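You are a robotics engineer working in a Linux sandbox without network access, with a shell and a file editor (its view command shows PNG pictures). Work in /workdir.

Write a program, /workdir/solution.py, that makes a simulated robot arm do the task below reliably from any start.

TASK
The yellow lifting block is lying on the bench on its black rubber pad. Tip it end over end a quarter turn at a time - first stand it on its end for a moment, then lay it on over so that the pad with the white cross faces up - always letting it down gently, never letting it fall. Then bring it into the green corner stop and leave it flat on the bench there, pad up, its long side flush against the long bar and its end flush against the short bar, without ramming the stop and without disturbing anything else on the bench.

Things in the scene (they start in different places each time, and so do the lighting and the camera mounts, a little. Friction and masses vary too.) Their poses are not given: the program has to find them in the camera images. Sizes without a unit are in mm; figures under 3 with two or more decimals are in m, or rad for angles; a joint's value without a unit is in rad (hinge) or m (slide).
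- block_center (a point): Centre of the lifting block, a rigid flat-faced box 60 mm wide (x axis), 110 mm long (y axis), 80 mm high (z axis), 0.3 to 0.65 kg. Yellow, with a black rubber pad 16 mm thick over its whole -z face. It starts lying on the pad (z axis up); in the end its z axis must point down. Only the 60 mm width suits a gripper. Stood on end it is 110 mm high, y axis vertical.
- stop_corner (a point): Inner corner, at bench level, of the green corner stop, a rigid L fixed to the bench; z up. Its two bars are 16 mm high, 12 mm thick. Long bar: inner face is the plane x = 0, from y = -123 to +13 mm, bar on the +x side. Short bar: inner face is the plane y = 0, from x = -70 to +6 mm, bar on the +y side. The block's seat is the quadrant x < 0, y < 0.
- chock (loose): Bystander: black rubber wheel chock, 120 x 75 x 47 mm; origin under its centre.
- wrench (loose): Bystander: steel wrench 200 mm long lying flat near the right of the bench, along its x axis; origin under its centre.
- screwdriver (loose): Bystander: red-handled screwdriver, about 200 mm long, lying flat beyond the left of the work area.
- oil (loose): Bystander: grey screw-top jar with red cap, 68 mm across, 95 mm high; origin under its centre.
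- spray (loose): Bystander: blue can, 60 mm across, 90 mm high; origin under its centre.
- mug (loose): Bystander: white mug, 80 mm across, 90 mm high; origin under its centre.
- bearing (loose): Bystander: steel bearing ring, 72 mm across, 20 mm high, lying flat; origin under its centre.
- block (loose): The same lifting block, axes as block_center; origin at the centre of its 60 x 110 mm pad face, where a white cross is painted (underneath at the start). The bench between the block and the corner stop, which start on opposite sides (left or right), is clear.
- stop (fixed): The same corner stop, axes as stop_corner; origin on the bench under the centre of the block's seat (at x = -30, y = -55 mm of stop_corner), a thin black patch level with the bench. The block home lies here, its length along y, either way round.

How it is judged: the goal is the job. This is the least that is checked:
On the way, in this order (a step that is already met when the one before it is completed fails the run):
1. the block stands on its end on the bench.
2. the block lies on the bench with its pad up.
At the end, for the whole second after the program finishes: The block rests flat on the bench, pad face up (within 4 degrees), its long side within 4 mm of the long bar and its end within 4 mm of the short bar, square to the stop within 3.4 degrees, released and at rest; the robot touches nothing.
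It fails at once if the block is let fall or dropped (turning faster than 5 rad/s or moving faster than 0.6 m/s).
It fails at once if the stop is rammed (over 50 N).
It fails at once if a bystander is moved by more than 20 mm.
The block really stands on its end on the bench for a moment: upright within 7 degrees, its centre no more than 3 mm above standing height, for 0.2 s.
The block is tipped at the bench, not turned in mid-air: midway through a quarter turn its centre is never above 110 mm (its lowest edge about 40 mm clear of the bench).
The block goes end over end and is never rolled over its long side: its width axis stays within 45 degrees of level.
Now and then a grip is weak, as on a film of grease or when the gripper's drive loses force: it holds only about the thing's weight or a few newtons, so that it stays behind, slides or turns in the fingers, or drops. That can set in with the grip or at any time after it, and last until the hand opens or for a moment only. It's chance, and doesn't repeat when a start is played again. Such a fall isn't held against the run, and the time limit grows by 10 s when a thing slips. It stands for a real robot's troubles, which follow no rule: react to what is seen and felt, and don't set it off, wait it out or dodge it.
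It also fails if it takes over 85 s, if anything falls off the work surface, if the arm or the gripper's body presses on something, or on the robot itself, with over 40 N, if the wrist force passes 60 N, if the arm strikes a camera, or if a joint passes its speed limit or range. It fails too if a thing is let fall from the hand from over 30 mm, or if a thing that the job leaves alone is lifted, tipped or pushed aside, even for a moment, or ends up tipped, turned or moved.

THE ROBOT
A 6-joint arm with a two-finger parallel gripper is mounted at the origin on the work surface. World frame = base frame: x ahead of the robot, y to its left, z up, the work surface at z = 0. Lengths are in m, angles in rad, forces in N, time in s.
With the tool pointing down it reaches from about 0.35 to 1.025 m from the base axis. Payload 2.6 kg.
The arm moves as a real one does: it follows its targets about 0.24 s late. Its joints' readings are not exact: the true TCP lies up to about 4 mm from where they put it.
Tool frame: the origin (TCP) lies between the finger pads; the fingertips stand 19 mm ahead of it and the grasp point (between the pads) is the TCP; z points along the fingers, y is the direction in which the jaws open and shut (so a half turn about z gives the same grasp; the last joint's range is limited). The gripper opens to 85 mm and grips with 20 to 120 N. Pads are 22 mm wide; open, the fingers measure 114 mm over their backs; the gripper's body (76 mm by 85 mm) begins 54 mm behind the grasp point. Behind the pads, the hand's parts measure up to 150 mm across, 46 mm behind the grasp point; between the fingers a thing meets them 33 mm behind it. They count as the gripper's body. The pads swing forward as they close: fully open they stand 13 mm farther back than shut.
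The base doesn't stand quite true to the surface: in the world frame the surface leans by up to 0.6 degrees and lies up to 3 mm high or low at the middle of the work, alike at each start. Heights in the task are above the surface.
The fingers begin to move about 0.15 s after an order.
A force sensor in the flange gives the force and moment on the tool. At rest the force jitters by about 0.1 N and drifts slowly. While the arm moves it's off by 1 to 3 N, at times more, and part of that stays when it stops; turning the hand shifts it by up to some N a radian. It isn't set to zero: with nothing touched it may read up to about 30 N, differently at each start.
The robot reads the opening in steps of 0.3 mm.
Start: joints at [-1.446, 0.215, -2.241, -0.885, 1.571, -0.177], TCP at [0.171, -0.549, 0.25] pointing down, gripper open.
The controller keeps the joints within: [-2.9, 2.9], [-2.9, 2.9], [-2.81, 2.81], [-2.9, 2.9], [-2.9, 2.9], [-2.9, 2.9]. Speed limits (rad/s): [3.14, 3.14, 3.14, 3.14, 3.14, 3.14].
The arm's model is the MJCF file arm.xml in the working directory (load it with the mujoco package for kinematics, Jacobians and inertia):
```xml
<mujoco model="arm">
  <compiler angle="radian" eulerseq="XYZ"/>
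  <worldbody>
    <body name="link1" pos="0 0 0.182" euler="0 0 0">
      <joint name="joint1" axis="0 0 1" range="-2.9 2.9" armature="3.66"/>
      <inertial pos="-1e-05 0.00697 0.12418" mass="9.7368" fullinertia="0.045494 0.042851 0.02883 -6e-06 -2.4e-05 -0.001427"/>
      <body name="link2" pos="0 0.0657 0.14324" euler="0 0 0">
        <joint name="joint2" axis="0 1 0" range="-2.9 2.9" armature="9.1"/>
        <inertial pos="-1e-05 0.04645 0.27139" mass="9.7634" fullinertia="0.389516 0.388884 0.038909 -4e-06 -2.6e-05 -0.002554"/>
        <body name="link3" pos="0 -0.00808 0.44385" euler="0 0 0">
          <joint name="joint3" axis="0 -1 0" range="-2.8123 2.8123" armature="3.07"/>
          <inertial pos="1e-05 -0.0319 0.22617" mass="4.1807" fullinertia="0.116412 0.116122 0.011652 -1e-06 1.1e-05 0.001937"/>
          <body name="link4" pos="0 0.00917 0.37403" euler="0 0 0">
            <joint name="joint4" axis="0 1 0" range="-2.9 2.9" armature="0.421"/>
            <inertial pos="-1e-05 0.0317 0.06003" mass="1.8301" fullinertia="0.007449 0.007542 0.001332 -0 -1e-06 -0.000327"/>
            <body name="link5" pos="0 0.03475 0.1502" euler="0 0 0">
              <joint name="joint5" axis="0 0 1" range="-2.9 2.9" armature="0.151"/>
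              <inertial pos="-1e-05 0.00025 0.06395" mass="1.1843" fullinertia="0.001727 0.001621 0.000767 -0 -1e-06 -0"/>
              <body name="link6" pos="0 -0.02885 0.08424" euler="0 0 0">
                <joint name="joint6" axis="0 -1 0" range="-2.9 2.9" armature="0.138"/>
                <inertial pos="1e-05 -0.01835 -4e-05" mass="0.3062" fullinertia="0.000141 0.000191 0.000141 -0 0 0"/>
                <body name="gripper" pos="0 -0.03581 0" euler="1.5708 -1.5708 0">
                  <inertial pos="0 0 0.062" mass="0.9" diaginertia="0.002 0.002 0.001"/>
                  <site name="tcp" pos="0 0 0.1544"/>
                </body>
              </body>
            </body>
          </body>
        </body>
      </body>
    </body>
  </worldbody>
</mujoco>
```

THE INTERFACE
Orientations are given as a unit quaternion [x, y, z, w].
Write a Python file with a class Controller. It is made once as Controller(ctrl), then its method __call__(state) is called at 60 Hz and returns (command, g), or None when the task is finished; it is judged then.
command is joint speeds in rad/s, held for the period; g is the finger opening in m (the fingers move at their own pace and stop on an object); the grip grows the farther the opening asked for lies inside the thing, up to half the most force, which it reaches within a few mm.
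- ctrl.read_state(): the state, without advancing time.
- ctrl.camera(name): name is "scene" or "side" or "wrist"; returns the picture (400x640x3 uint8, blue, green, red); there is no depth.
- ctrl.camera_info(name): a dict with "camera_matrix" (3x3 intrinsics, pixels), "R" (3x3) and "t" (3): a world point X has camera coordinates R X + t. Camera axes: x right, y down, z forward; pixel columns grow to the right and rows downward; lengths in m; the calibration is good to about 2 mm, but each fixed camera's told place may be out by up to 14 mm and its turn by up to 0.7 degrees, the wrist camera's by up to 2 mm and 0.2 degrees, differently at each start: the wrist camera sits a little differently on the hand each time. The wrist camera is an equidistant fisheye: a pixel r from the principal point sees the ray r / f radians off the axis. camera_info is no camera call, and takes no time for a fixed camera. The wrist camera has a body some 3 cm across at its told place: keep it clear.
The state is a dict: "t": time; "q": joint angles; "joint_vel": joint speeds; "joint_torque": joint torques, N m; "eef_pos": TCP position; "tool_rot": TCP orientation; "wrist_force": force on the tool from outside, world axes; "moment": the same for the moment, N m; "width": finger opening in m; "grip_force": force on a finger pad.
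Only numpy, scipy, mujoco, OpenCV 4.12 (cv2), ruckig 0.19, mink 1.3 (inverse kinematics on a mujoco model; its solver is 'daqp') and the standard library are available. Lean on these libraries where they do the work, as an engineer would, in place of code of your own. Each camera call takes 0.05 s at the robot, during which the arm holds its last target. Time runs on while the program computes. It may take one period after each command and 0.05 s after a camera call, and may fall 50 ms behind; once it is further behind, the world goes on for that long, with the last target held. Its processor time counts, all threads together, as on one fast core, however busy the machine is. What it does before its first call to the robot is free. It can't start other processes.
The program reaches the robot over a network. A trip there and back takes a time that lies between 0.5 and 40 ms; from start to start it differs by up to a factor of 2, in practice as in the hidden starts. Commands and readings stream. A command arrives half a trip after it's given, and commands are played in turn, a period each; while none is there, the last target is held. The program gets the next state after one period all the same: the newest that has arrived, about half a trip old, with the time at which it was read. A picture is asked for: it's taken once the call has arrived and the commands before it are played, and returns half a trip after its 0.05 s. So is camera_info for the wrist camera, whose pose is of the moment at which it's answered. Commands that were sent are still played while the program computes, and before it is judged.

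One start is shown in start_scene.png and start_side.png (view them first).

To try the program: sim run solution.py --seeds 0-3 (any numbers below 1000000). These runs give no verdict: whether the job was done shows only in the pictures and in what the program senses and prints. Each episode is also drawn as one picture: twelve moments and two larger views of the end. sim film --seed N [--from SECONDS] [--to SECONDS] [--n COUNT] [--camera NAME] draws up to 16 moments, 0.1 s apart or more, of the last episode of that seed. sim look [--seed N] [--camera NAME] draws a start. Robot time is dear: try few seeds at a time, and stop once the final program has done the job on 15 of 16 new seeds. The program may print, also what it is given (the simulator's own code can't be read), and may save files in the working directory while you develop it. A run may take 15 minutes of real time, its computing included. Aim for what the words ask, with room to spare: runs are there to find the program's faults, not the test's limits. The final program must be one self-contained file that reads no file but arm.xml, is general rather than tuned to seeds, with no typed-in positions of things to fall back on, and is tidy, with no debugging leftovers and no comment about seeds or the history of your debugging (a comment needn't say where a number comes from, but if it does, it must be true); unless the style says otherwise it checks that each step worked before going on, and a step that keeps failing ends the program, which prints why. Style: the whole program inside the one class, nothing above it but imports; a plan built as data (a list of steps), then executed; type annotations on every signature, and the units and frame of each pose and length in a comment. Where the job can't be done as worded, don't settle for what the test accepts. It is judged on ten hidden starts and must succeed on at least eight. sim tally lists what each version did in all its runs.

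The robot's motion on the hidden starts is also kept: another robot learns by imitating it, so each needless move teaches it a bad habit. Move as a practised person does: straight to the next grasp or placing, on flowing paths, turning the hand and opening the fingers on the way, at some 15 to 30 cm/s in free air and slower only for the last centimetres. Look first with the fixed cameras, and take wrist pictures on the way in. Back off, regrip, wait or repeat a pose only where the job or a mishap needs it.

View /workdir/start_scene.png

View /workdir/start_side.png

```bash
cd /workdir; ls -la; sim --help; sim run --help; sim look --help; sim film --help; nproc; python -V
```

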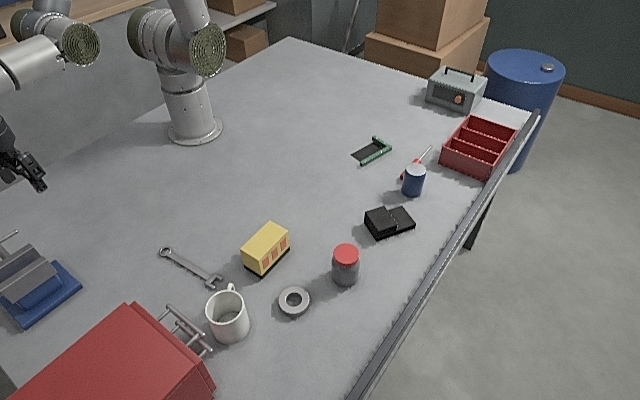

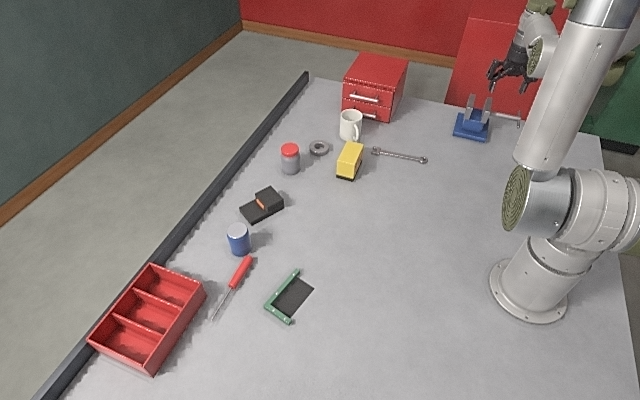

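```text
total 748
drwxr-xr-x  3 agent agent   4096 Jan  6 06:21 .
drwxr-xr-x 23 root  root    4096 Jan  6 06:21 ..
-rw-r--r--  1 agent agent   2092 Jan  1  1970 arm.xml
drwxr-xr-x  2 agent agent   4096 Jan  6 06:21 pics
-rw-r--r--  1 agent agent 377007 Jan  1  1970 start_scene.png
-rw-r--r--  1 agent agent 364831 Jan  1  1970 start_side.png
usage: sim [-h] {run,look,film,tally} ...

positional arguments:
  {run,look,film,tally}

options:
  -h, --help            show this help message and exit
usage: sim run [-h] [--seeds SEEDS] [--film] program

positional arguments:
  program

options:
  -h, --help     show this help message and exit
  --seeds SEEDS
  --film
usage: sim look [-h] [--seed SEED] [--camera CAMERA]

options:
  -h, --help       show this help message and exit
  --seed SEED
  --camera CAMERA
usage: sim film [-h] [--seed SEED] [--from START] [--to STOP] [--n N]
                [--camera CAMERA]

options:
  -h, --help       show this help message and exit
  --seed SEED
  --from START
  --to STOP
  --n N
  --camera CAMERA
4
Python 3.13.15
```

```bash
cd /workdir; for s in 0 1 2 3 4 5; do sim look --seed $s; done; sim look --seed 0 --camera wrist; ls -la pics; sim tally
```

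```text
picture: /workdir/pics/look_1.png
picture: /workdir/pics/look_2.png
picture: /workdir/pics/look_3.png
picture: /workdir/pics/look_4.png
picture: /workdir/pics/look_5.png
picture: /workdir/pics/look_6.png
picture: /workdir/pics/look_7.png
total 2548
drwxr-xr-x 2 agent agent   4096 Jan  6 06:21 .
drwxr-xr-x 3 agent agent   4096 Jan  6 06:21 ..
-rw-r--r-- 1 agent agent 374465 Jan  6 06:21 look_1.png
-rw-r--r-- 1 agent agent 382113 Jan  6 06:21 look_2.png
-rw-r--r-- 1 agent agent 376117 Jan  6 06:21 look_3.png
-rw-r--r-- 1 agent agent 374280 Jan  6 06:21 look_4.png
-rw-r--r-- 1 agent agent 375586 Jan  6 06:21 look_5.png
-rw-r--r-- 1 agent agent 376429 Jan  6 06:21 look_6.png
-rw-r--r-- 1 agent agent 329794 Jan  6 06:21 look_7.png
no runs yet
```

```bash
cd /workdir; python -c "
import cv2,numpy as np
I=[cv2.imread(f'pics/look_{i}.png') for i in range(1,8)]
print([i.shape for i in I])
cv2.imwrite('pics/m.png',np.vstack([np.hstack(I[0:2]),np.hstack(I[2:4]),np.hstack(I[4:6])]))"
```

View /workdir/pics/m.png

View /workdir/pics/look_7.png

```text
[(400, 640, 3), (400, 640, 3), (400, 640, 3), (400, 640, 3), (400, 640, 3), (400, 640, 3), (400, 640, 3)]
```

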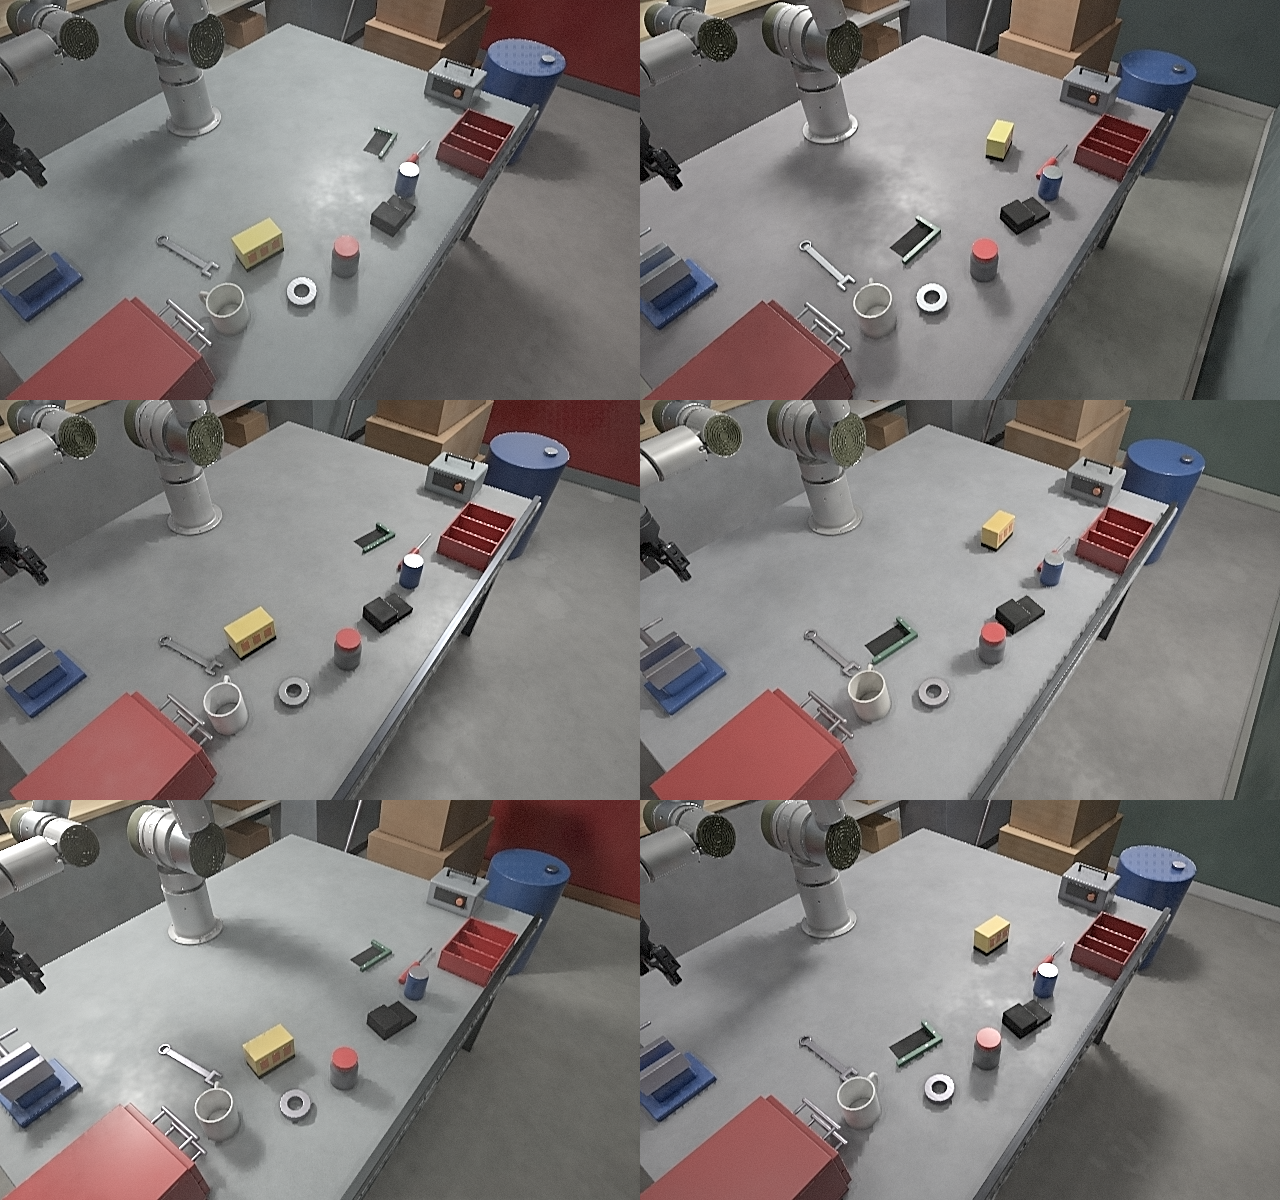

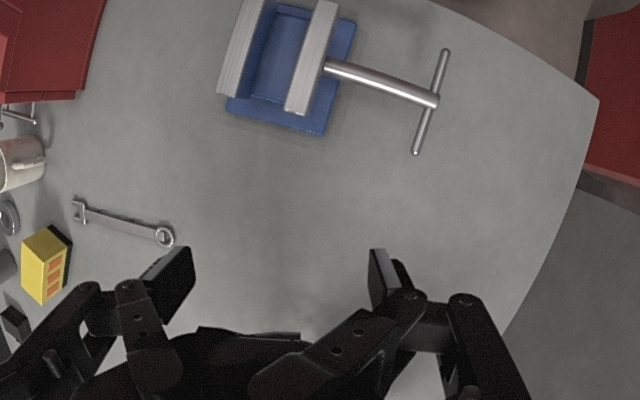

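```bash
cd /workdir; mkdir -p data; cat > probe.py <<'E'
import numpy as np, pickle, time, glob
class Controller:
    def __init__(s, ctrl):
        s.c=ctrl; s.d={'st':ctrl.read_state()}; s.log=[]; s.k=0
        s.n=len(glob.glob('data/p_*.pkl'))
        for n in ('scene','side','wrist'):
            s.d[n]=(ctrl.camera(n),ctrl.camera_info(n)); print(n,ctrl.read_state()['t'])
    def __call__(s, st):
        s.k+=1; v=np.zeros(6)
        if 10<s.k<=50: v[0]=0.3; v[4]=0.3
        s.log.append((st,v))
        if s.k>(100 if s.n<2 else 2):
            s.d['log']=s.log; pickle.dump(s.d,open(f'data/p_{s.n}.pkl','wb')); return None
        return v,0.085
E
time sim run probe.py --seeds 0-9; ls data; python -c "
import pickle,numpy as np
np.set_printoptions(precision=4,suppress=True,linewidth=150)
d=pickle.load(open('data/p_0.pkl','rb'))
print(d['st'])
for n in ('scene','side','wrist'): print(d[n][1])
for s,v in d['log']: print(round(s['t'],3),v[0],s['q'][[0,4]],s['joint_vel'][[0,4]],s['wrist_force'],s['moment'])
"
```

```text
seed 0: ran (3.13 s)
  peaks (forces smoothed over 0.04 s; joint_speed as a share of its limit): {'wrist_N': 1.7, 'joint_speed': 0.1}
  printed:
    scene 0.05
    side 0.1
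    wrist 0.1583
seed 1: ran (3.12 s)
  peaks (forces smoothed over 0.04 s; joint_speed as a share of its limit): {'wrist_N': 1.7, 'joint_speed': 0.09}
  printed:
    scene 0.05
    side 0.1
    wrist 0.15
seed 2: ran (3.12 s)
  peaks (forces smoothed over 0.04 s; joint_speed as a share of its limit): {'wrist_N': 1.7, 'joint_speed': 0.09}
  printed:
    scene 0.05
    side 0.1
    wrist 0.15
seed 3: ran (3.13 s)
  peaks (forces smoothed over 0.04 s; joint_speed as a share of its limit): {'wrist_N': 1.7, 'joint_speed': 0.1}
  printed:
    scene 0.05
    side 0.1
    wrist 0.1583
seed 4: ran (3.13 s)
  peaks (forces smoothed over 0.04 s; joint_speed as a share of its limit): {'wrist_N': 1.7, 'joint_speed': 0.1}
  printed:
    scene 0.05
    side 0.1
    wrist 0.1583
seed 5: ran (3.13 s)
  peaks (forces smoothed over 0.04 s; joint_speed as a share of its limit): {'wrist_N': 1.7, 'joint_speed': 0.1}
  printed:
    scene 0.05
    side 0.1
    wrist 0.1583
seed 6: ran (3.13 s)
  peaks (forces smoothed over 0.04 s; joint_speed as a share of its limit): {'wrist_N': 1.7, 'joint_speed': 0.1}
  printed:
    scene 0.05
    side 0.1
    wrist 0.1583
seed 7: ran (3.13 s)
  peaks (forces smoothed over 0.04 s; joint_speed as a share of its limit): {'wrist_N': 1.7, 'joint_speed': 0.1}
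  printed:
    scene 0.05
    side 0.1
    wrist 0.1583
seed 8: ran (1.49 s)
  peaks (forces smoothed over 0.04 s; joint_speed as a share of its limit): {'wrist_N': 1.2, 'joint_speed': 0.0}
  printed:
    scene 0.05
    side 0.1
    wrist 0.1583
seed 9: ran (1.49 s)
  peaks (forces smoothed over 0.04 s; joint_speed as a share of its limit): {'wrist_N': 1.2, 'joint_speed': 0.0}
  printed:
    scene 0.05
    side 0.1
    wrist 0.1583
seed 0 drawn, picture: /workdir/pics/film_10_0.png
seed 1 drawn, picture: /workdir/pics/film_10_1.png
seed 2 drawn, picture: /workdir/pics/film_10_2.png
seed 3 drawn, picture: /workdir/pics/film_10_3.png
seed 4 drawn, picture: /workdir/pics/film_10_4.png
seed 5 drawn, picture: /workdir/pics/film_10_5.png
seed 6 drawn, picture: /workdir/pics/film_10_6.png
seed 7 drawn, picture: /workdir/pics/film_10_7.png
seed 8 drawn, picture: /workdir/pics/film_10_8.png
seed 9 drawn, picture: /workdir/pics/film_10_9.png
10 run
p_0.pkl
p_1.pkl
p_2.pkl
{'t': 0.0, 'q': array([-1.4463,  0.2207, -2.2464, -0.8809,  1.5709, -0.1775]), 'joint_vel': array([-0.0013,  0.0086, -0.009 ,  0.0084, -0.0006, -0.0009]), 'joint_torque': array([ -0.3733, -34.6014,  21.7441,  -6.4768,   0.0053,  -0.0026]), 'eef_pos': array([ 0.1705, -0.5448,  0.2436]), 'tool_rot': array([ 0.8054, -0.5927, -0.0052, -0.0056]), 'wrist_force': array([2.3809, 0.1447, 0.5237]), 'moment': array([-0.0084, -0.0301,  0.0239]), 'grip_force': 0.0, 'width': 0.08533}
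{'camera_matrix': array([[394.5252,   0.    , 319.5524],
       [  0.    , 394.5252, 197.0666],
       [  0.    ,   0.    ,   1.    ]]), 'R': array([[ 0.7968,  0.6043, -0.0005],
       [ 0.4435, -0.5853, -0.6787],
       [-0.4104,  0.5406, -0.7344]]), 't': array([-0.4416, -0.2859,  1.4058])}
{'camera_matrix': array([[380.432 ,   0.    , 314.368 ],
       [  0.    , 380.432 , 197.8406],
       [  0.    ,   0.    ,   1.    ]]), 'R': array([[-0.939 , -0.3438,  0.0054],
       [-0.2476,  0.6652, -0.7044],
       [ 0.2386, -0.6628, -0.7097]]), 't': array([0.5347, 0.2528, 1.0127])}
{'camera_matrix': array([[309.7069,   0.    , 324.9427],
       [  0.    , 309.7069, 198.4981],
       [  0.    ,   0.    ,   1.    ]]), 'R': array([[-0.9544, -0.2984, -0.0022],
       [-0.287 ,  0.9158,  0.2809],
       [-0.0818,  0.2687, -0.9597]]), 't': array([-0.023 ,  0.5105,  0.532 ])}
0.158 0.0 [-1.4463  1.5709] [-0.001  -0.0006] [1.87   0.3016 0.0818] [ 0.0037 -0.0306  0.016 ]
0.175 0.0 [-1.4464  1.5708] [-0.0031 -0.0004] [ 1.7214  0.2716 -0.3068] [ 0.0094 -0.0225  0.0135]
0.192 0.0 [-1.4465  1.5708] [-0.0031 -0.001 ] [ 2.2101  0.2024 -0.3367] [ 0.0166 -0.0206  0.0206]
0.208 0.0 [-1.4465  1.5707] [-0.0026 -0.0004] [ 1.5363  0.2799 -0.4599] [ 0.0196 -0.0016  0.019 ]
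0.225 0.0 [-1.4465  1.5707] [-0.0002 -0.0009] [ 1.5016  0.0365 -1.1751] [ 0.0255 -0.0055  0.0226]
0.242 0.0 [-1.4465  1.5707] [0.0014 0.0002] [ 1.3233  0.5281 -0.8363] [ 0.0247 -0.0059  0.0188]
0.258 0.0 [-1.4465  1.5708] [0.0024 0.0007] [ 1.7291  0.5128 -0.6272] [ 0.0245 -0.0024  0.0101]
0.275 0.0 [-1.4465  1.5709] [0.002  0.0013] [ 1.6931  0.4676 -0.4748] [ 0.0051 -0.0169  0.0077]
0.292 0.0 [-1.4465  1.5708] [0.0022 0.0001] [ 2.0753  0.0146 -0.1541] [-0.0059 -0.0137  0.0132]
0.308 0.0 [-1.4464  1.5708] [-0.0014 -0.0005] [ 2.1713  0.3664 -0.0561] [ 0.0146 -0.0292  0.0265]
0.325 0.3 [-1.4465  1.5708] [-0.0018 -0.0004] [ 1.9899 -0.0682 -0.293 ] [ 0.0098 -0.0183  0.019 ]
0.342 0.3 [-1.4465  1.5708] [-0.0022 -0.0009] [ 1.9047  0.3002 -0.3867] [ 0.0066 -0.0188  0.0173]
0.358 0.3 [-1.4465  1.5708] [-0.0017 -0.0005] [ 2.0488 -0.051  -0.6871] [ 0.0222 -0.0169  0.0149]
0.375 0.3 [-1.4465  1.5708] [-0.0009 -0.0008] [ 1.9932  0.1951 -0.9171] [ 0.0193 -0.0157  0.0254]
0.392 0.3 [-1.4465  1.5708] [-0.      0.0006] [ 2.0323  0.2583 -0.7894] [ 0.0198 -0.0143  0.0141]
0.408 0.3 [-1.4465  1.5708] [0.0013 0.0006] [ 2.0607  0.3166 -0.8257] [ 0.0222 -0.005   0.014 ]
0.425 0.3 [-1.4464  1.5708] [ 0.0038 -0.0042] [ 1.9803  0.4659 -1.0547] [ 0.0139 -0.0165  0.028 ]
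0.442 0.3 [-1.4463  1.5707] [ 0.0134 -0.0084] [ 1.7776  0.3673 -0.4912] [0.009  0.0228 0.0178]
0.458 0.3 [-1.4459  1.5707] [0.0354 0.0198] [ 0.4354 -0.3712 -0.3652] [-0.0195  0.0971  0.0232]
0.475 0.3 [-1.4451  1.5715] [0.0654 0.0863] [ 0.4213 -1.1045 -0.0961] [-0.0303  0.1122  0.0147]
0.492 0.3 [-1.4437  1.5734] [0.1015 0.1339] [ 0.2281 -1.465  -0.0254] [-0.0442  0.1117  0.0217]
0.508 0.3 [-1.4418  1.5759] [0.1331 0.1685] [-0.061  -1.1628 -0.0732] [-0.029   0.0958  0.0098]
0.525 0.3 [-1.4393  1.5789] [0.1592 0.1871] [ 0.6846 -0.7246 -0.4284] [-0.0161  0.0699  0.0179]
0.542 0.3 [-1.4365  1.5821] [0.1783 0.198 ] [ 1.0373  0.3332 -0.4956] [-0.005   0.042   0.0122]
0.558 0.3 [-1.4334  1.5855] [0.1921 0.2034] [ 1.0328 -0.2289 -0.2944] [0.0063 0.0319 0.0244]
0.575 0.3 [-1.4301  1.5889] [0.2048 0.2086] [ 0.6619 -0.0348  0.0202] [-0.0007  0.0356  0.0089]
0.592 0.3 [-1.4266  1.5925] [0.2163 0.2151] [ 0.7812  0.4715 -0.8566] [0.0048 0.0451 0.0151]
0.608 0.3 [-1.4228  1.5961] [0.2282 0.2249] [ 0.7073  0.2338 -0.152 ] [-0.0021  0.0507  0.0168]
0.625 0.3 [-1.419   1.5999] [0.2407 0.2352] [ 0.993   0.1073 -0.2275] [-0.0009  0.0426  0.0067]
0.642 0.3 [-1.4149  1.6039] [0.2506 0.2442] [ 1.618   0.3177 -0.4472] [-0.0039  0.0486  0.0145]
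0.658 0.3 [-1.4106  1.6081] [0.2599 0.2513] [ 1.2134  0.3931 -1.0026] [0.0041 0.0444 0.0116]
0.675 0.3 [-1.4062  1.6123] [0.2692 0.2596] [ 1.347   0.4638 -0.9431] [-0.0002  0.0432  0.0169]
0.692 0.3 [-1.4016  1.6167] [0.2758 0.2646] [ 1.5917 -0.141  -0.6055] [-0.0032  0.0463  0.0158]
0.708 0.3 [-1.397   1.6212] [0.2805 0.2693] [ 1.7266  0.0318 -0.9488] [-0.0027  0.0391  0.018 ]
0.725 0.3 [-1.3924  1.6257] [0.2831 0.2728] [ 1.7269  0.5397 -0.702 ] [-0.0122  0.0491  0.0184]
0.742 0.3 [-1.3877  1.6302] [0.2861 0.2763] [ 1.6637  0.1408 -0.0193] [-0.0003  0.04    0.0145]
0.758 0.3 [-1.3828  1.6348] [0.2882 0.2782] [ 1.0428 -0.2238 -0.5444] [-0.0109  0.0485  0.0029]
0.775 0.3 [-1.378   1.6395] [0.2907 0.2813] [ 1.3106 -0.3201 -1.0512] [-0.0048  0.055   0.0151]
0.792 0.3 [-1.3732  1.6442] [0.2923 0.2839] [ 0.907   0.1878 -1.2514] [-0.0084  0.0487  0.0072]
0.808 0.3 [-1.3682  1.6489] [0.294  0.2864] [ 1.5959  0.3652 -1.5815] [0.0026 0.0657 0.0231]
0.825 0.3 [-1.3633  1.6538] [0.295  0.2875] [ 1.8587  0.7377 -1.477 ] [-0.0006  0.0565  0.0215]
0.842 0.3 [-1.3584  1.6586] [0.2959 0.2898] [ 1.5596  0.9978 -1.1156] [-0.002   0.064   0.0145]
0.858 0.3 [-1.3535  1.6634] [0.2963 0.2909] [ 1.861   0.9716 -0.8612] [0.004  0.0669 0.0015]
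0.875 0.3 [-1.3485  1.6683] [0.297  0.2921] [ 2.5453  0.3467 -0.8063] [-0.0096  0.0756  0.0186]
0.892 0.3 [-1.3436  1.6731] [0.2971 0.2932] [ 1.5743  1.1117 -0.8967] [-0.0008  0.0627  0.0148]
0.908 0.3 [-1.3386  1.678 ] [0.2971 0.2938] [ 1.7011  0.7621 -0.865 ] [-0.0091  0.0776  0.0163]
0.925 0.3 [-1.3336  1.6829] [0.2975 0.2943] [ 1.6134 -0.0264 -0.8074] [-0.0083  0.0858  0.009 ]
0.942 0.3 [-1.3286  1.6879] [0.298  0.2955] [ 1.4582 -0.1544 -0.5394] [-0.0138  0.0844  0.0129]
0.958 0.3 [-1.3237  1.6928] [0.298  0.2969] [ 1.7308  0.2897 -0.6548] [-0.0072  0.0868  0.0143]
0.975 0.3 [-1.3187  1.6977] [0.2982 0.297 ] [ 1.8688  0.393  -1.0214] [-0.0105  0.0941  0.0117]
0.992 0.0 [-1.3138  1.7027] [0.2987 0.298 ] [ 2.0745  0.0953 -0.8362] [-0.0072  0.0964  0.0122]
1.008 0.0 [-1.3088  1.7076] [0.2977 0.298 ] [ 1.7913  0.2452 -0.8969] [-0.0119  0.0937  0.01  ]
1.025 0.0 [-1.3038  1.7126] [0.2976 0.2979] [ 1.4109  0.594  -0.4058] [-0.0149  0.1006  0.018 ]
1.042 0.0 [-1.2989  1.7176] [0.2976 0.2984] [ 1.4684  0.5355 -1.1737] [-0.013   0.1097  0.0116]
1.058 0.0 [-1.2938  1.7225] [0.297  0.2945] [ 1.9457  0.5337 -1.4831] [-0.0155  0.0971  0.0261]
1.075 0.0 [-1.2889  1.7273] [0.2911 0.2852] [ 1.7909  0.2805 -0.9564] [-0.0029  0.092   0.0136]
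1.092 0.0 [-1.2842  1.732 ] [0.2777 0.2675] [ 2.8915  0.1333 -0.9878] [0.0106 0.0658 0.0167]
1.108 0.0 [-1.2798  1.7363] [0.2561 0.2463] [ 3.3604  0.5017 -0.8058] [0.0148 0.0454 0.0085]
1.125 0.0 [-1.2757  1.7402] [0.2312 0.2216] [ 3.1538  0.703  -1.2311] [0.0214 0.044  0.028 ]
1.142 0.0 [-1.272   1.7437] [0.2047 0.1953] [ 2.889   0.8827 -0.9214] [0.0277 0.043  0.0147]
1.158 0.0 [-1.2688  1.7467] [0.1794 0.1726] [ 2.8474  0.832  -0.8451] [0.0204 0.0518 0.0136]
1.175 0.0 [-1.266   1.7494] [0.1582 0.1527] [ 2.4554  0.5055 -0.6539] [0.0195 0.0704 0.0136]
1.192 0.0 [-1.2636  1.7518] [0.1392 0.1368] [ 1.9551  0.1402 -0.5694] [0.0049 0.0952 0.0037]
1.208 0.0 [-1.2614  1.754 ] [0.1237 0.1223] [ 1.7967 -0.063  -0.3038] [-0.0034  0.0851  0.0103]
1.225 0.0 [-1.2595  1.7559] [0.1091 0.1119] [ 1.9585  0.0479 -0.4845] [-0.0035  0.0981  0.0065]
1.242 0.0 [-1.2577  1.7577] [0.0954 0.1003] [2.2368 0.6757 0.3418] [-0.0032  0.1005  0.0078]
1.258 0.0 [-1.2563  1.7593] [0.0822 0.0882] [ 2.0368  0.2393 -0.6969] [-0.0022  0.0924  0.0026]
1.275 0.0 [-1.255   1.7607] [0.0702 0.0788] [ 1.9998  0.9289 -0.6251] [-0.0048  0.1131  0.0206]
1.292 0.0 [-1.2539  1.7619] [0.0597 0.0686] [ 1.9391  0.455  -0.6528] [0.002  0.1014 0.0056]
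1.308 0.0 [-1.253  1.763] [0.0504 0.0601] [ 2.29    0.5577 -0.2964] [-0.0107  0.1086  0.0202]
1.325 0.0 [-1.2522  1.7639] [0.043 0.053] [ 1.6645  0.4808 -0.1923] [-0.0064  0.1208  0.0192]
1.342 0.0 [-1.2516  1.7648] [0.0377 0.0455] [ 2.0646  0.2791 -0.0039] [-0.0193  0.1182  0.016 ]
1.358 0.0 [-1.251   1.7655] [0.0321 0.0414] [ 1.8142 -0.1582 -0.2579] [-0.021   0.1321  0.0124]
1.375 0.0 [-1.2505  1.7661] [0.0272 0.0366] [ 1.8407  0.1694 -0.1698] [-0.0157  0.1397  0.0119]
1.392 0.0 [-1.2501  1.7667] [0.0239 0.0322] [ 1.8397  0.2544 -0.1745] [-0.0182  0.1211  0.0135]
1.408 0.0 [-1.2497  1.7672] [0.0198 0.0288] [ 2.1463  0.0817 -0.687 ] [-0.0206  0.1361  0.0067]
1.425 0.0 [-1.2495  1.7677] [0.0171 0.0248] [ 2.0282  0.0756 -0.3763] [-0.0241  0.1412  0.0246]
1.442 0.0 [-1.2491  1.7681] [0.0142 0.0224] [ 1.8871  0.1468 -0.3314] [-0.0344  0.1407  0.0177]
1.458 0.0 [-1.249   1.7684] [0.0123 0.019 ] [ 1.7569  0.0952 -0.3892] [-0.0214  0.1402  0.0109]
1.475 0.0 [-1.2487  1.7687] [0.0107 0.0167] [ 1.8455 -0.1693 -0.4853] [-0.0225  0.1489  0.013 ]
1.492 0.0 [-1.2486  1.7689] [0.0099 0.0143] [ 1.5142 -0.0971 -0.8572] [-0.0267  0.1454  0.0102]
1.508 0.0 [-1.2484  1.7692] [0.0084 0.0132] [ 1.4944 -0.2547 -0.6329] [-0.0341  0.1469  0.0089]
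1.525 0.0 [-1.2483  1.7694] [0.0074 0.0118] [ 1.3117 -0.3381 -0.552 ] [-0.0312  0.1442  0.0167]
1.542 0.0 [-1.2481  1.7695] [0.0069 0.0095] [ 1.5484 -0.5424 -0.7047] [-0.0295  0.1443  0.0145]
1.558 0.0 [-1.248   1.7697] [0.0067 0.0085] [ 1.4359 -0.1477 -0.5081] [-0.0411  0.1495  0.0092]
1.575 0.0 [-1.2479  1.7698] [0.0054 0.0076] [ 1.385  -0.1648 -0.2152] [-0.0297  0.1411  0.015 ]
1.592 0.0 [-1.2479  1.77  ] [0.0049 0.0066] [ 1.3619 -0.1671 -0.1585] [-0.0289  0.1463  0.0108]
1.608 0.0 [-1.2478  1.77  ] [0.0045 0.0057] [ 1.3462 -0.1765 -0.0276] [-0.0249  0.1545  0.0082]
1.625 0.0 [-1.2477  1.7702] [0.0042 0.0039] [ 1.2014 -0.0617 -0.3839] [-0.0328  0.1509  0.0078]
1.642 0.0 [-1.2476  1.7702] [0.0039 0.0047] [ 1.2493  0.0858 -0.6399] [-0.0304  0.1503  0.0155]
1.658 0.0 [-1.2476  1.7703] [0.0038 0.0037] [ 1.2638  0.3257 -0.4036] [-0.0295  0.1641  0.0072]
1.675 0.0 [-1.2475  1.7704] [0.0037 0.0034] [ 1.2628 -0.0643 -0.8163] [-0.0247  0.1592  0.0025]
1.692 0.0 [-1.2474  1.7705] [0.0032 0.0025] [ 1.2906  0.3818 -0.5145] [-0.0251  0.1568  0.014 ]
1.708 0.0 [-1.2474  1.7705] [0.0039 0.0026] [ 1.3973  0.2507 -0.6034] [-0.0196  0.161   0.0132]
1.725 0.0 [-1.2473  1.7705] [0.0033 0.0028] [ 1.2564  0.0196 -0.5951] [-0.0232  0.1465  0.0105]
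1.742 0.0 [-1.2472  1.7706] [0.0028 0.0025] [ 1.4205 -0.2275 -0.3905] [-0.0315  0.149   0.0174]
1.758 0.0 [-1.2472  1.7706] [0.0027 0.0022] [ 1.0998 -0.0032 -0.2456] [-0.032   0.1592  0.0137]
1.775 0.0 [-1.2472  1.7706] [0.0037 0.0009] [ 1.1206 -0.0741 -0.4047] [-0.0196  0.153   0.0021]
1.792 0.0 [-1.2471  1.7706] [0.0036 0.0003] [ 1.5013 -0.2247 -0.3126] [-0.0278  0.1583  0.0069]
1.808 0.0 [-1.2471  1.7707] [0.0027 0.0014] [ 1.395  -0.2618 -0.7643] [-0.0336  0.1555  0.0225]
1.825 0.0 [-1.247   1.7707] [0.0032 0.0012] [ 1.3377 -0.0377 -0.4493] [-0.0396  0.1579  0.0077]

real	0m12.526s
user	0m0.020s
sys	0m0.008s
```

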